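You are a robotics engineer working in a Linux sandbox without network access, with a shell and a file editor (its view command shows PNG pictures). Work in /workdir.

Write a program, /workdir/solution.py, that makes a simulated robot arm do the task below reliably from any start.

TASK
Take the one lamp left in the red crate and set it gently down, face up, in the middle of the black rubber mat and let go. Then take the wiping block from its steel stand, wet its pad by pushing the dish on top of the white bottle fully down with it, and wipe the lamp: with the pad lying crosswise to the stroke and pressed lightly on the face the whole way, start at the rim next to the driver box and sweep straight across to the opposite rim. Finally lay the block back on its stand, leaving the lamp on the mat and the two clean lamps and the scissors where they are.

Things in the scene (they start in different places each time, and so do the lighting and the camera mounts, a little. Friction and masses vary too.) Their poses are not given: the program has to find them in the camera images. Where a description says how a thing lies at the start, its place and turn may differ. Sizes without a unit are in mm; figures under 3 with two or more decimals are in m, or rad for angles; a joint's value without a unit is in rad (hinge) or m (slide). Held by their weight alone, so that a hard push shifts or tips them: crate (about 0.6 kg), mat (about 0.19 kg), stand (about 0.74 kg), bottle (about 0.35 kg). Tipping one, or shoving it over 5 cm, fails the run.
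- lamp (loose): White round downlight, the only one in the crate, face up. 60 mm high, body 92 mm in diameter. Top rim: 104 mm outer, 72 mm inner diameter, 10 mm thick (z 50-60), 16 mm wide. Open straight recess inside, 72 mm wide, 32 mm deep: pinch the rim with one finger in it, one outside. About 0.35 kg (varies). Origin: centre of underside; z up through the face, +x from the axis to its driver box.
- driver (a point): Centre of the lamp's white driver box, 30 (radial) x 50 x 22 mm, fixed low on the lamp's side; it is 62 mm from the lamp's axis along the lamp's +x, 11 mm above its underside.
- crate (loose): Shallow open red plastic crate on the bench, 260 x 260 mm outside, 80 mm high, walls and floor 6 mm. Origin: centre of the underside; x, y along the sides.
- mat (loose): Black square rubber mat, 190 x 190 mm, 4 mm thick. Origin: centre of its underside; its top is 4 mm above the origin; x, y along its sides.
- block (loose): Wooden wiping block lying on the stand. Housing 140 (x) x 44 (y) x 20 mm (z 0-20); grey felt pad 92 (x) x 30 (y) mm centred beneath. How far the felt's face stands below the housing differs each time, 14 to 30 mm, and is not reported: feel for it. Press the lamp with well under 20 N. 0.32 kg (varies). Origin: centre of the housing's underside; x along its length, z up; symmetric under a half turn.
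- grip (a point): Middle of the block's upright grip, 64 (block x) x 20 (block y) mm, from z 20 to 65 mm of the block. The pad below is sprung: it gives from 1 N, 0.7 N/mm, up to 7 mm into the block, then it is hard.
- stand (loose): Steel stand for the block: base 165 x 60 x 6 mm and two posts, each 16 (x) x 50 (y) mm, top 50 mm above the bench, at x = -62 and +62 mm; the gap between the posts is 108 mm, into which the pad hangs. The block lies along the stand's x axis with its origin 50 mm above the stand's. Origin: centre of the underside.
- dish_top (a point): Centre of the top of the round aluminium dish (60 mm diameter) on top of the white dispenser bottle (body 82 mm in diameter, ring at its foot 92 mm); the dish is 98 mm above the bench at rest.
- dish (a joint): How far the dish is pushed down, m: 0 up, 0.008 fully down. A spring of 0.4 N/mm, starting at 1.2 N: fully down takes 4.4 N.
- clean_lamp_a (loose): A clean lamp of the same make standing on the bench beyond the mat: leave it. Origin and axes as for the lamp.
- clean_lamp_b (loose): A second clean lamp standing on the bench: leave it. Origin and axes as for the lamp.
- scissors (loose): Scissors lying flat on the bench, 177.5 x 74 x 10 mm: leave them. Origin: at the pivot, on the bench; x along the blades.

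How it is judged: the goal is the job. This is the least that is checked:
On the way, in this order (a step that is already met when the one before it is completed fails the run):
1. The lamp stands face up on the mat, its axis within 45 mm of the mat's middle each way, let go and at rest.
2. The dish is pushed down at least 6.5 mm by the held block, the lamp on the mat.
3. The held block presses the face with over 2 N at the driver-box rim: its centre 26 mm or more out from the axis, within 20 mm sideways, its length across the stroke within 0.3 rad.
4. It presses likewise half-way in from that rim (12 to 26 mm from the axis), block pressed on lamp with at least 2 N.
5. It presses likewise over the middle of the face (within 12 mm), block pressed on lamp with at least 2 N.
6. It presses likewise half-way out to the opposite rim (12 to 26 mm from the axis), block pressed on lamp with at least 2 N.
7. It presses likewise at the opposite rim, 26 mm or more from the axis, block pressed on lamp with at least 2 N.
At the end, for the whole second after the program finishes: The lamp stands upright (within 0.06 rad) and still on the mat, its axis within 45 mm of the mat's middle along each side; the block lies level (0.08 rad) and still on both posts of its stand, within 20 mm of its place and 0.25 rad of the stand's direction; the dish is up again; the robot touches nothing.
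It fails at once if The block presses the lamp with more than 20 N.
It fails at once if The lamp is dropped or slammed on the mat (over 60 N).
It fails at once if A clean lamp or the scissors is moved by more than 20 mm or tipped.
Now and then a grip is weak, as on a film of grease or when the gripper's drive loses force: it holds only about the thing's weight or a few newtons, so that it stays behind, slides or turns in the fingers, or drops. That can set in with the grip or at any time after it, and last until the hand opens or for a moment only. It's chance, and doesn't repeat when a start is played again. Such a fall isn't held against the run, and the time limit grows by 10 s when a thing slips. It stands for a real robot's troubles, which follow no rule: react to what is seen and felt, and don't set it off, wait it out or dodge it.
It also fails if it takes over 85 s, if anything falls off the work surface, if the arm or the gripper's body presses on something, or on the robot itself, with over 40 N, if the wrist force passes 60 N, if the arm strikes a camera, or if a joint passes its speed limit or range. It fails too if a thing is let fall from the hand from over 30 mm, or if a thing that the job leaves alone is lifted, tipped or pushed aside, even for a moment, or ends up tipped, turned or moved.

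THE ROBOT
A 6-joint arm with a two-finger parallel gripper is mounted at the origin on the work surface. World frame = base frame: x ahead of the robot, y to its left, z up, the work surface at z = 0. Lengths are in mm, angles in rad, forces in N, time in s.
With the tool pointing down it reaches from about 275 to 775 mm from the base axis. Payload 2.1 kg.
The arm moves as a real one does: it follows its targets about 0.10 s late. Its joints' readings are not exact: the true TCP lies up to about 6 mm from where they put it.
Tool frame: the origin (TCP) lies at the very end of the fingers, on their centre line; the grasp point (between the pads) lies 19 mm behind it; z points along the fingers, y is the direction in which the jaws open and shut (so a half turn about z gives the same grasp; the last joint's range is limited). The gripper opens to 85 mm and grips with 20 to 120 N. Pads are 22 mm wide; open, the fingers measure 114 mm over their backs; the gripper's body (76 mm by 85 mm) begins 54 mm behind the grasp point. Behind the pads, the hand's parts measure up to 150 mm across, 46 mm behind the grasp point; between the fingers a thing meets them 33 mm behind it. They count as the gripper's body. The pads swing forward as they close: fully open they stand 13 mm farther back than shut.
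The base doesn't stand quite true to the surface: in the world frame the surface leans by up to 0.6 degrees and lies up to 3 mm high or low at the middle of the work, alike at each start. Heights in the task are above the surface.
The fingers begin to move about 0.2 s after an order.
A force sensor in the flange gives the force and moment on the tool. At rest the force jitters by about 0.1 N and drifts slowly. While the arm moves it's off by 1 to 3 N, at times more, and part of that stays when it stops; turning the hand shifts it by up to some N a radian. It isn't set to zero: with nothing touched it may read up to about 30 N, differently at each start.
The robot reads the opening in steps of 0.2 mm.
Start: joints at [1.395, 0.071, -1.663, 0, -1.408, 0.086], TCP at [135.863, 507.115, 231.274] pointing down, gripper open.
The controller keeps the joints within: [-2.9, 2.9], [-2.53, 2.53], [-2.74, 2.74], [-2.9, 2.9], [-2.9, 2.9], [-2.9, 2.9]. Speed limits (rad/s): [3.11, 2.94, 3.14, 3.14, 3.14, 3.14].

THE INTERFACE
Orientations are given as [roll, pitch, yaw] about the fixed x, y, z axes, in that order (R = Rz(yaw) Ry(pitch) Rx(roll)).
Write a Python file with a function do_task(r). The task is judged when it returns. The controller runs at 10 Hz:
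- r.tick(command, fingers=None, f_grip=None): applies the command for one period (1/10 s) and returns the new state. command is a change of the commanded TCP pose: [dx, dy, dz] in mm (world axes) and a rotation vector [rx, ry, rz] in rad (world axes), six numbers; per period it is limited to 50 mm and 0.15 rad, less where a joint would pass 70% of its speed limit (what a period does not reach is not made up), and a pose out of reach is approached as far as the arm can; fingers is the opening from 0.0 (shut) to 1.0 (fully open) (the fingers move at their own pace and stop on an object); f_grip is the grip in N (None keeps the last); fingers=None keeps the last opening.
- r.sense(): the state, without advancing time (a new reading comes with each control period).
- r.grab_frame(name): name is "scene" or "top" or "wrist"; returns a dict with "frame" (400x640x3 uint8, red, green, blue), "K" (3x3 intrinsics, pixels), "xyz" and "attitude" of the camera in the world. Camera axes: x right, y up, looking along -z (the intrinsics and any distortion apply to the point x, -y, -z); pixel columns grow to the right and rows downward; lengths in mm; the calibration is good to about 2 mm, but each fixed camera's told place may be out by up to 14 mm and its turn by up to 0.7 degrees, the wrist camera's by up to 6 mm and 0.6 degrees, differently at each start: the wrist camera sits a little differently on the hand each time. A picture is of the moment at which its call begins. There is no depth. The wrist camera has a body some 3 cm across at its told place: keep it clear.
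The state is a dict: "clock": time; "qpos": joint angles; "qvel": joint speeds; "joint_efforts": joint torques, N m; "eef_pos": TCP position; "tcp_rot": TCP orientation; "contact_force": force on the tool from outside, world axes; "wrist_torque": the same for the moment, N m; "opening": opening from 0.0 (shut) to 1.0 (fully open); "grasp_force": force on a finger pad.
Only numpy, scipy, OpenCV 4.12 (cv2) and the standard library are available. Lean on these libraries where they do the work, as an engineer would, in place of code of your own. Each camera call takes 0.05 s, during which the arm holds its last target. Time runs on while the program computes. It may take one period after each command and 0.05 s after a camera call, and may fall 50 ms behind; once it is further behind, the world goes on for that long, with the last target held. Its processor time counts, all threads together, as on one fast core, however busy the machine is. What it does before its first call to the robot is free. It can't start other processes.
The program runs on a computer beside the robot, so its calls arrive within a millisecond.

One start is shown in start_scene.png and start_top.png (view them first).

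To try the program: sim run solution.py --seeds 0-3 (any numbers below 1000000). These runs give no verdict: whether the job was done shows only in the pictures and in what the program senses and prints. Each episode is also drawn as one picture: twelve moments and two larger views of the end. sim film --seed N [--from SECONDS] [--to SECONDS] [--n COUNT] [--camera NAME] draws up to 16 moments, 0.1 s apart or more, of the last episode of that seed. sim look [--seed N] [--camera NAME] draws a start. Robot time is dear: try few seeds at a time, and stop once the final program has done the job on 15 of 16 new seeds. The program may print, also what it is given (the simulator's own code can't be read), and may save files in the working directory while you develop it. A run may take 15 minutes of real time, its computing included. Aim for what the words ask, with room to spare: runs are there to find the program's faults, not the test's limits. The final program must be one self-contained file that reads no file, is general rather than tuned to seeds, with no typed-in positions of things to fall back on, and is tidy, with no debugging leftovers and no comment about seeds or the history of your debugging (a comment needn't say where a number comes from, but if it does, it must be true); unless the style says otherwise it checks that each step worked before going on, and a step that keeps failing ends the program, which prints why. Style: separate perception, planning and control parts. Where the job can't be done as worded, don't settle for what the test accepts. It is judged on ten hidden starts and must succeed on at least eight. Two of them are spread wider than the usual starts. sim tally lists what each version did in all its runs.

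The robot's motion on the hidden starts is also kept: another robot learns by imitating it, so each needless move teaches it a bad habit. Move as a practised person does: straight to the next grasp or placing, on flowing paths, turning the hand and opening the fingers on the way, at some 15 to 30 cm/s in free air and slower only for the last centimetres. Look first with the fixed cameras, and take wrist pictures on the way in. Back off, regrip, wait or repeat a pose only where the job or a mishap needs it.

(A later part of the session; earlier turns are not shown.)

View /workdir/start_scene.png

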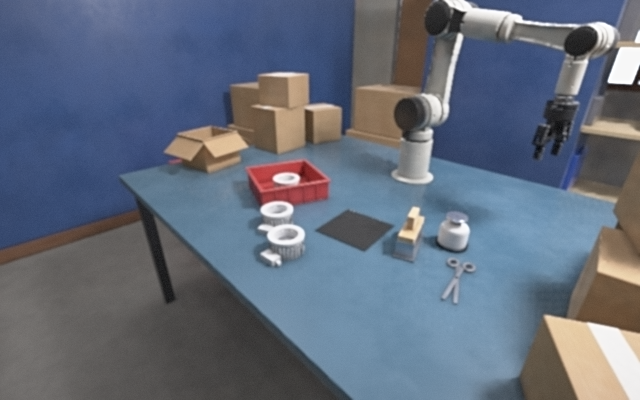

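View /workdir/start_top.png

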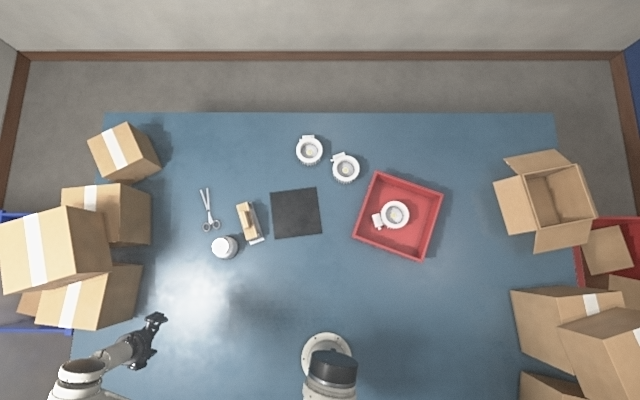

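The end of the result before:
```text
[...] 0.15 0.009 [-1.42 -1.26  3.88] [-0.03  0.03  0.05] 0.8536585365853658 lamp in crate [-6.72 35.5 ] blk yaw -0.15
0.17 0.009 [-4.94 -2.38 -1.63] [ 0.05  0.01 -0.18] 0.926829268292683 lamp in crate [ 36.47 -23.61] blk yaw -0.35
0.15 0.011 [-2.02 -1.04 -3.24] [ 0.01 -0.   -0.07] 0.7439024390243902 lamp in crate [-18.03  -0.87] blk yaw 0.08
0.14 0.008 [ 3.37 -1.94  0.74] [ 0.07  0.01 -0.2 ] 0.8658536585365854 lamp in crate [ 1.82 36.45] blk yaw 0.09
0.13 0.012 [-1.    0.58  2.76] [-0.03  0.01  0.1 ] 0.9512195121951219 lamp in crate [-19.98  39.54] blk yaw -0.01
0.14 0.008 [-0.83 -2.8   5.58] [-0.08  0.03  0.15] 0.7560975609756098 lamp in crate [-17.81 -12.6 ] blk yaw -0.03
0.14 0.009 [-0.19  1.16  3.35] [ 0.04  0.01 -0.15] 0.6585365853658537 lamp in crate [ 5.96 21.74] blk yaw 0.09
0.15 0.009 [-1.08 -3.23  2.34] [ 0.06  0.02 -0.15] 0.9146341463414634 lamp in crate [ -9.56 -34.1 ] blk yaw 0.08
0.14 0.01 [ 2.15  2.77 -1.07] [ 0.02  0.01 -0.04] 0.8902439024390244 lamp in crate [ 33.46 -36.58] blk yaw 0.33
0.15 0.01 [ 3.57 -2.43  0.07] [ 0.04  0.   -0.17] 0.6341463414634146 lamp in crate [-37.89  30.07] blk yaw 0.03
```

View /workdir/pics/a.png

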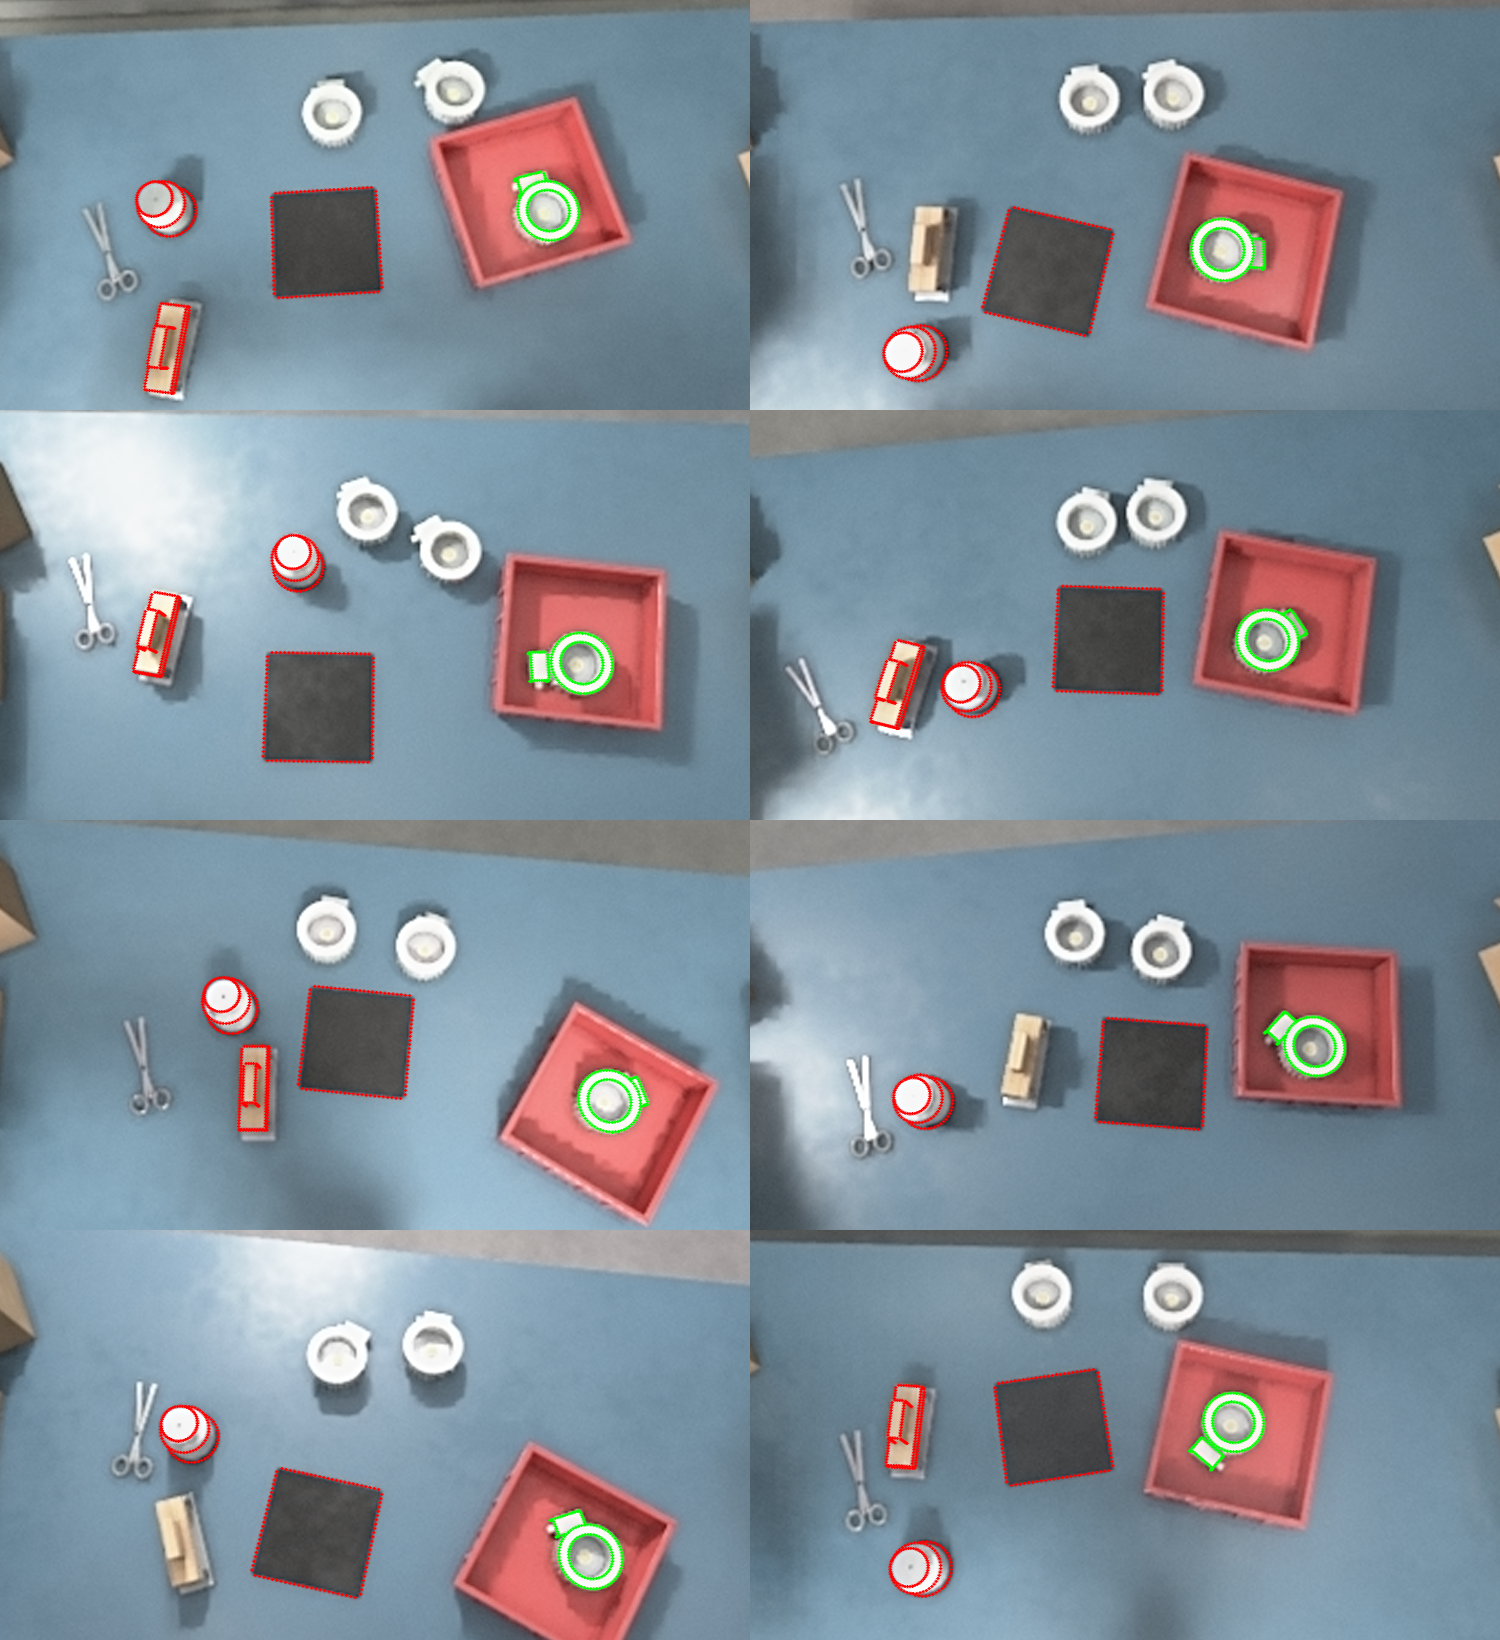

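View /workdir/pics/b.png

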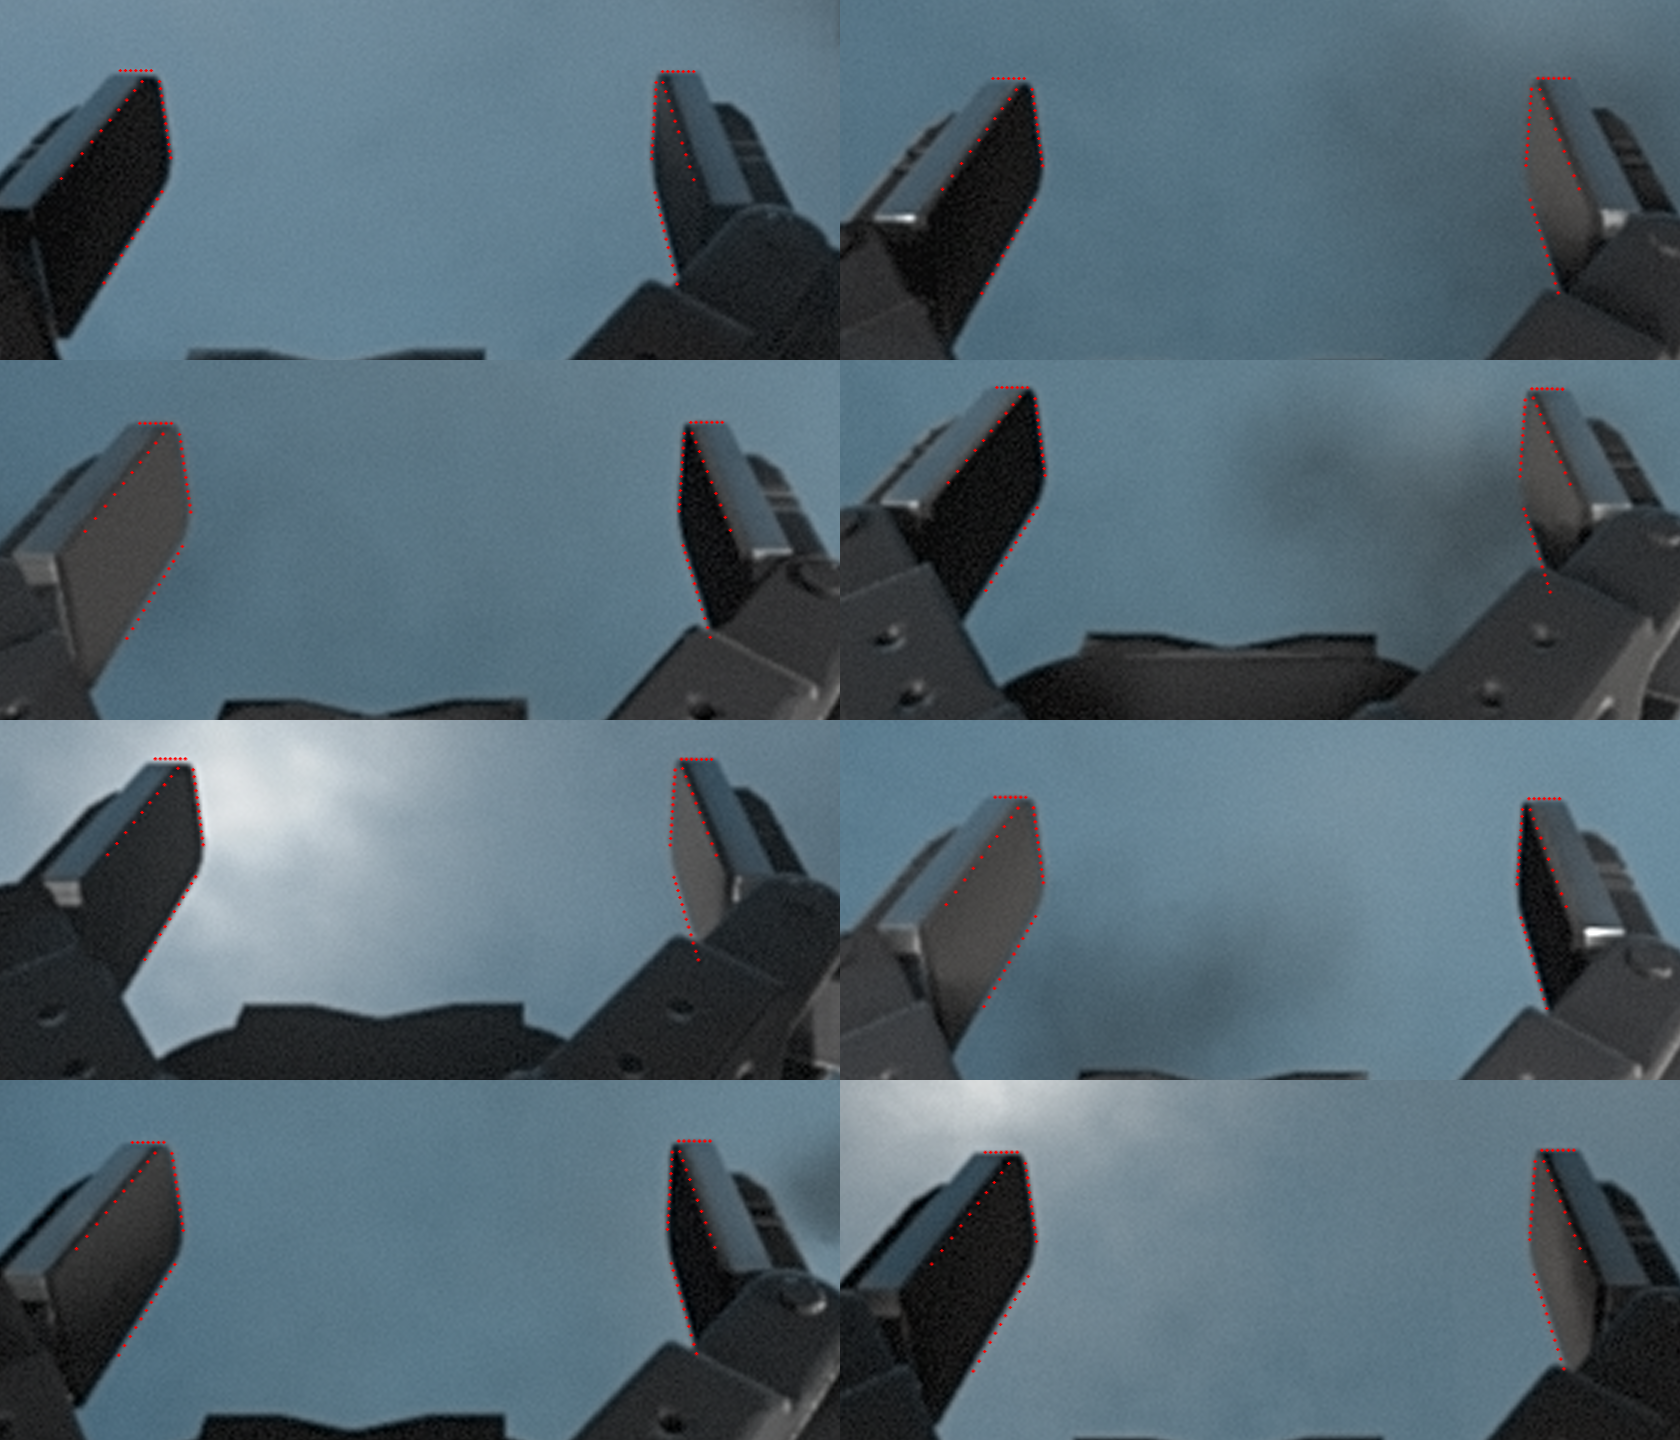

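```bash
cd /workdir; python3 - <<'E'
s=open('dev/b_perc.py').read()
s=s.replace('''    if not found:
        raise Failure("the wiping block is not to be seen")
    xy, yaw = found[0]
    return fit_pose(top, BLOCK, make_pose((*xy, STAND_TOP), yaw), ON_BENCH, (2, 2))[0]
''','''    fits = [fit_pose(top, BLOCK, make_pose((*xy, STAND_TOP), yaw), ON_BENCH, (2, 2))
            for xy, yaw in found if np.linalg.norm(xy) < FARTHEST_REACH]
    if not fits:
        raise Failure("the wiping block is not to be seen")
    return max(fits, key=lambda fit: fit[1])[0]
''')
s=s.replace('''    return make_pose((*found[0][0], 0), found[0][1])
''','''    pose = search_shift(top, CRATE, make_pose((*found[0][0], 0), found[0][1]), 5)
    return fit_pose(top, CRATE, pose, ON_BENCH, (3, 2))[0]
''')
s=s.replace('''MAT = Shape([Box((-MAT_SIDE / 2, -MAT_SIDE / 2, 0),
                 (MAT_SIDE / 2, MAT_SIDE / 2, MAT_TOP)).edges(8, bottom=False)])
''','''MAT = Shape([square(MAT_SIDE, MAT_TOP)])
CRATE = Shape([square(CRATE_SIDE, CRATE_HEIGHT)])
''')
s=s.replace('''class Shape:''','''def square(side, z):
    """Rows of (point, tangent) along a level square."""
    return Box((-side / 2, -side / 2, z), (side / 2, side / 2, z)).edges(8, bottom=False)


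class Shape:''')
open('dev/b_perc.py','w').write(s)
s=open('dev/a_head.py').read()
s=s.replace("PERIOD = 0.1","NEAREST_REACH, FARTHEST_REACH = 280.0, 790.0\nPERIOD = 0.1")
open('dev/a_head.py','w').write(s)
E
sed -i 's/((MAT,m),/((CRATE,c),(MAT,m),/' dev/t1.py; python3 dev/t1.py
cat > dev/c_explore.py <<'E'
def progress(t, duration, ramp):
    """Share of a stroke done at time t: steady speed between smooth ramps."""
    def eased(u):
        inside = np.clip(u, 0, ramp)
        return inside / 2 - ramp / (2 * np.pi) * np.sin(np.pi * inside / ramp) + np.maximum(u - ramp, 0)
    return (eased(t) - eased(t - (duration - ramp))) / (duration - ramp)

class Arm:
    def __init__(s,r):
        s.r=r;s.st=r.sense();s.cmd=np.array([*s.st['eef_pos'],s.st['tcp_rot'][2]]);s.f=None;s.g=None
    def step(s,d):
        s.cmd=s.cmd+d
        s.st=s.r.tick([*d[:3],0,0,d[3]],s.f,s.g)
    def go(s,goal,v=280,each=None):
        d=np.array(goal)-s.cmd;T=max(np.linalg.norm(d[:3])/v,abs(d[3])/1.0,.4);n=int(np.ceil((T+.4)*10))
        p=progress(np.arange(n+1)*.1,n*.1,.4)
        for i,k in enumerate(np.diff(p)):
            s.step(d*k)
            if each and i%each==0: s.shot()
    def wait(s,n):
        for i in range(n): s.step(np.zeros(4))
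    def tool(s): return pose_from_angles(s.st['eef_pos'],s.st['tcp_rot'])
    def shot(s):
        w=s.r.grab_frame('wrist');cam=pose_from_angles(w['xyz'],w['attitude']);tool=cam@np.linalg.inv(s.told)
        return View(w['frame'],w['K'],tool@s.mount,[(tool,hand_solids(s.st['opening']*85))])
    def creep(s,v,lim,n):
        f0=s.st['contact_force'][2]
        for i in range(n):
            s.step(np.array([0,0,-v*.1,0]))
            if s.st['contact_force'][2]-f0>lim: break
def do_task(r):
    V=lambda s:View(s['frame'],s['K'],pose_from_angles(s['xyz'],s['attitude']))
    top,side=V(r.grab_frame('top')),V(r.grab_frame('scene'));w=r.grab_frame('wrist')
    a=Arm(r);a.told=np.linalg.inv(a.tool())@pose_from_angles(w['xyz'],w['attitude']);a.mount=calibrate_mount(w['frame'],w['K'],a.told)
    c=find_crate(top);m=find_mat(top);b=find_block(top);l,bo,cl=find_round_things(top,side,c)
    S=(15,15,5,.005,.005,.1)
    def look(shape,p,reach=30):
        v=a.shot();q,s=fit_pose(v,shape,search_shift(v,shape,p,reach),S);print(round(a.st['clock'],1),q[:3,3].round(1),(q-p)[:3,3].round(1),round(yaw_of(q)-yaw_of(p),3),round(s,2));return q
    byaw=wrap(yaw_of(b),np.pi)
    g=transform(l,(44,0,0));y=wrap(yaw_of(l)+np.pi/2,np.pi)
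    a.f=.52
    a.go([*g[:2],130,y],each=5);a.wait(2);l0=l;l=look(LAMP,l);off=(l-l0)[:3,3]*[1,1,0]
    g=transform(l,(44,0,38));y=wrap(yaw_of(l)+np.pi/2-y,np.pi)+y
    a.go([*g[:2],90,y]);a.wait(1);l=look(LAMP,l,6);g=transform(l,(44,0,38))
    a.go([*g,y]);a.f=0;a.g=80;a.wait(8);a.shot()
    a.go([*g[:2],g[2]+90,y],each=3);a.shot()
    dy=byaw-y;t=m[:3,3]+off+44*heading(yaw_of(l)+dy)
    a.go([*t[:2],g[2]+90,byaw],each=6);a.go([*t[:2],g[2]+8,byaw]);a.shot();r.mark('setdown');a.creep(10,7,25);a.wait(3);a.f=.52;a.wait(6)
    a.go([*t[:2],120,byaw]);l=look(LAMP,make_pose((*(m[:2,3]+off[:2]),4),yaw_of(l)+dy))
    b=make_pose(off)@b;bo=make_pose(off)@bo
    a.go([*t[:2],150,byaw]);a.go([*b[:2,3],160,byaw],each=4);a.wait(2);b=look(BLOCK,b);byaw=wrap(yaw_of(b),np.pi)
    a.go([*b[:2,3],130,byaw]);a.wait(1);b=look(BLOCK,b,6);g=transform(b,(0,0,30))
    a.go([*g,byaw]);a.f=0;a.g=60;a.wait(8);a.shot()
    a.go([*g[:2],175,byaw],each=3);a.go([*bo[:2,3],175,byaw],each=3);a.go([*bo[:2,3],165,byaw]);a.shot();r.mark('dish');a.creep(15,8,40);a.wait(4);a.shot()
    z=a.cmd[2];a.go([*bo[:2,3],175,byaw]);y=wrap(yaw_of(l)+np.pi/2-byaw,np.pi)+byaw
    p=transform(l,(40,0,0));q=transform(l,(-38,0,0))
    a.go([*p[:2],175,y],each=3);a.go([*p[:2],z-8,y]);a.wait(2);a.shot();r.mark('lamp');a.creep(8,3.8,30);a.wait(4);r.mark('wipe');a.go([*q[:2],a.cmd[2],y],50);a.wait(4);a.shot()
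    a.go([*q[:2],175,y]);a.go([*g[:2],175,byaw]);a.go([*g[:2],g[2]+4,byaw]);r.mark('stand');a.creep(8,6,12);a.wait(3);a.f=.52;a.wait(6);a.go([*g[:2],150,byaw]);a.shot();r.grab_frame('top')
E
cat > dev/rec.py <<'E'

import pickle,time as _t
_main=do_task
class _Rec:
    def __init__(s,r): s.r=r;s.ticks=[];s.shots=[];s.marks=[];s.last=None
    def tick(s,c,fingers=None,f_grip=None):
        st=s.r.tick(c,fingers,f_grip);s.ticks.append((np.array(c),fingers,st));s.last=st;return st
    def sense(s): s.last=s.r.sense();return s.last
    def grab_frame(s,n):
        f=s.r.grab_frame(n);s.shots.append((n,f,s.last));return f
    def mark(s,m): s.marks.append((m,s.last['clock']))
def do_task(r):
    R=_Rec(r)
    try: _main(R)
    finally:
        f='/workdir/data/r_%d.pkl'%(_t.time()*1000);print(f)
        pickle.dump(dict(ticks=R.ticks,shots=R.shots,marks=R.marks),open(f,'wb'))
E
cat dev/a_head.py dev/b_perc.py dev/c_explore.py dev/rec.py > dev/x.py; time sim run dev/x.py --seeds 0-2
```

```text
0.21 0.015 [1.09 3.   2.38] [ 0.04  0.01 -0.13] 0.8536585365853658 lamp in crate [-18.07  47.43] blk yaw -0.16
0.22 0.015 [ 1.86 -2.88  3.37] [-0.02  0.02 -0.03] 0.8658536585365854 lamp in crate [ 14.35 -41.05] blk yaw -0.06
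0.21 0.014 [-1.42 -1.26  3.88] [-0.03  0.03  0.05] 0.8536585365853658 lamp in crate [-0.09 32.04] blk yaw -0.15
0.2 0.014 [-4.94 -2.38 -1.63] [ 0.05  0.01 -0.18] 0.926829268292683 lamp in crate [ 42.5  -28.48] blk yaw -0.35
0.21 0.013 [-2.02 -1.04 -3.24] [ 0.01 -0.   -0.07] 0.7439024390243902 lamp in crate [-12.34   1.01] blk yaw 0.08
0.2 0.014 [ 3.37 -1.94  0.74] [ 0.07  0.01 -0.2 ] 0.8658536585365854 lamp in crate [ 7.63 33.49] blk yaw -0.26
0.2 0.013 [-1.    0.58  2.76] [-0.03  0.01  0.1 ] 0.9512195121951219 lamp in crate [-22.83  34.23] blk yaw 0.37
0.21 0.014 [-0.83 -2.8   5.58] [-0.08  0.03  0.15] 0.7560975609756098 lamp in crate [-12.27  -7.29] blk yaw -0.03
0.22 0.014 [-0.19  1.16  3.35] [ 0.04  0.01 -0.15] 0.6585365853658537 lamp in crate [ 4.73 23.94] blk yaw 0.09
0.22 0.014 [-1.08 -3.23  2.34] [ 0.06  0.02 -0.15] 0.9146341463414634 lamp in crate [ -1.82 -41.11] blk yaw 0.21
0.22 0.014 [ 2.15  2.77 -1.07] [ 0.02  0.01 -0.04] 0.8902439024390244 lamp in crate [ 40.12 -32.46] blk yaw 0.33
0.22 0.014 [ 3.57 -2.43  0.07] [ 0.04  0.   -0.17] 0.6341463414634146 lamp in crate [-31.93  32.97] blk yaw 0.03
seed 0: ran (38.25 s)
  peaks (forces smoothed over 0.04 s; joint_speed as a share of its limit): {'wrist_N': 29.3, 'joint_speed': 0.25}
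  printed:
    4.0 [ 502.8 -159.6    7.8] [-7.8 -3.   1.8] -0.022 0.91
    5.0 [ 502.9 -159.6    8.1] [0.1 0.  0.3] 0.007 0.85
    13.2 [484.3 137.    5. ] [-0.9 -0.   1. ] 0.021 0.84
    15.7 [515.7 335.2  50.3] [-4.1  0.4  0.3] 0.016 0.71
    16.6 [515.7 335.   50.4] [-0.  -0.1  0.2] -0.0 0.67
    /workdir/data/r_1799216546280.pkl
seed 1: ran (40.25 s, 0.05 s of it while the program computed)
  peaks (forces smoothed over 0.04 s; joint_speed as a share of its limit): {'wrist_N': 19.47, 'joint_speed': 0.29}
  printed:
    4.5 [ 567.3 -289.8    9. ] [ 11.5 -22.6   3. ] -0.066 0.93
    5.5 [ 567.3 -289.6    9.9] [-0.   0.2  0.9] -0.003 0.83
    14.2 [539.9  97.4   5.5] [-0.4  1.4  1.5] -0.018 0.89
    16.9 [360.6 366.2  46.1] [-2.1  7.4 -3.9] -0.001 0.81
    17.9 [360.6 365.7  46.3] [ 0.  -0.5  0.2] 0.006 0.84
    /workdir/data/r_1799216551761.pkl
seed 2: ran (39.27 s, 0.07 s of it while the program computed)
  peaks (forces smoothed over 0.04 s; joint_speed as a share of its limit): {'wrist_N': 7.91, 'joint_speed': 0.25}
  printed:
    4.5 [ 513.5 -317.2    8.9] [-13.4  -1.9   2.9] 0.0 0.96
    5.5 [ 514.  -317.     9.4] [0.5 0.3 0.4] 0.012 0.84
    13.6 [504.7 -36.    5.9] [-0.5  0.8  1.9] -0.046 0.95
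    15.9 [547.4 183.6  49.8] [-1.  -3.5 -0.2] 0.002 0.72
    16.8 [547.3 183.9  50.6] [-0.1  0.3  0.8] -0.0 0.69
    /workdir/data/r_1799216561668.pkl
seed 0 drawn, picture: /workdir/pics/film_15_0.png
seed 1 drawn, picture: /workdir/pics/film_15_1.png
seed 2 drawn, picture: /workdir/pics/film_15_2.png
3 run

real	2m27.994s
user	0m0.052s
sys	0m0.028s
```

View /workdir/pics/film_15_0.png

```bash
cd /workdir; cat > dev/plot.py <<'E'
import pickle,sys,numpy as np,cv2
def plot(f,t0=0,t1=99):
    d=pickle.load(open(f,'rb'));S=[t[2] for t in d['ticks'] if t0<=t[2]['clock']<=t1]
    T=np.array([s['clock'] for s in S]);W=1800
    g=lambda k:np.array([s[k] for s in S]).reshape(len(S),-1)
    F=g('contact_force');M=g('wrist_torque');P=g('eef_pos')
    v=np.linalg.norm(np.gradient(P,T,axis=0),axis=1)
    rows=[('F',F-F[0],(-8,10),2,300),('M',M-M[0],(-.6,.6),.2,150),('z,v,open,gf',np.c_[P[:,2],v,g('opening')*85,g('grasp_force')],(0,350),50,170)]
    out=[]
    for n,Y,(lo,hi),st,H in rows:
        im=np.full((H,W,3),255,np.uint8);X=lambda t:((t-T[0])/(T[-1]-T[0])*(W-40)+35);Yy=lambda y:H-(y-lo)/(hi-lo)*H
        for y in np.arange(lo,hi,st): cv2.line(im,(0,int(Yy(y))),(W,int(Yy(y))),(220,)*3);cv2.putText(im,'%.1f'%y,(0,int(Yy(y))),0,.35,(0,0,0))
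        for t in range(int(T[0])+1,int(T[-1])+1): cv2.line(im,(int(X(t)),0),(int(X(t)),H),(220,)*3);cv2.putText(im,str(t),(int(X(t)),10),0,.35,(0,0,0))
        for y,c in zip(Y.T,[(0,0,255),(0,160,0),(255,0,0),(0,0,0)]): cv2.polylines(im,[np.int32(np.c_[X(T),Yy(y)]*8)],False,c,1,cv2.LINE_AA,3)
        out.append(im)
    return np.vstack(out)
if __name__=='__main__': cv2.imwrite('pics/a.png',np.vstack([plot(f) for f in sys.argv[1:]]))
E
python3 dev/plot.py data/r_*.pkl
```

View /workdir/pics/a.png

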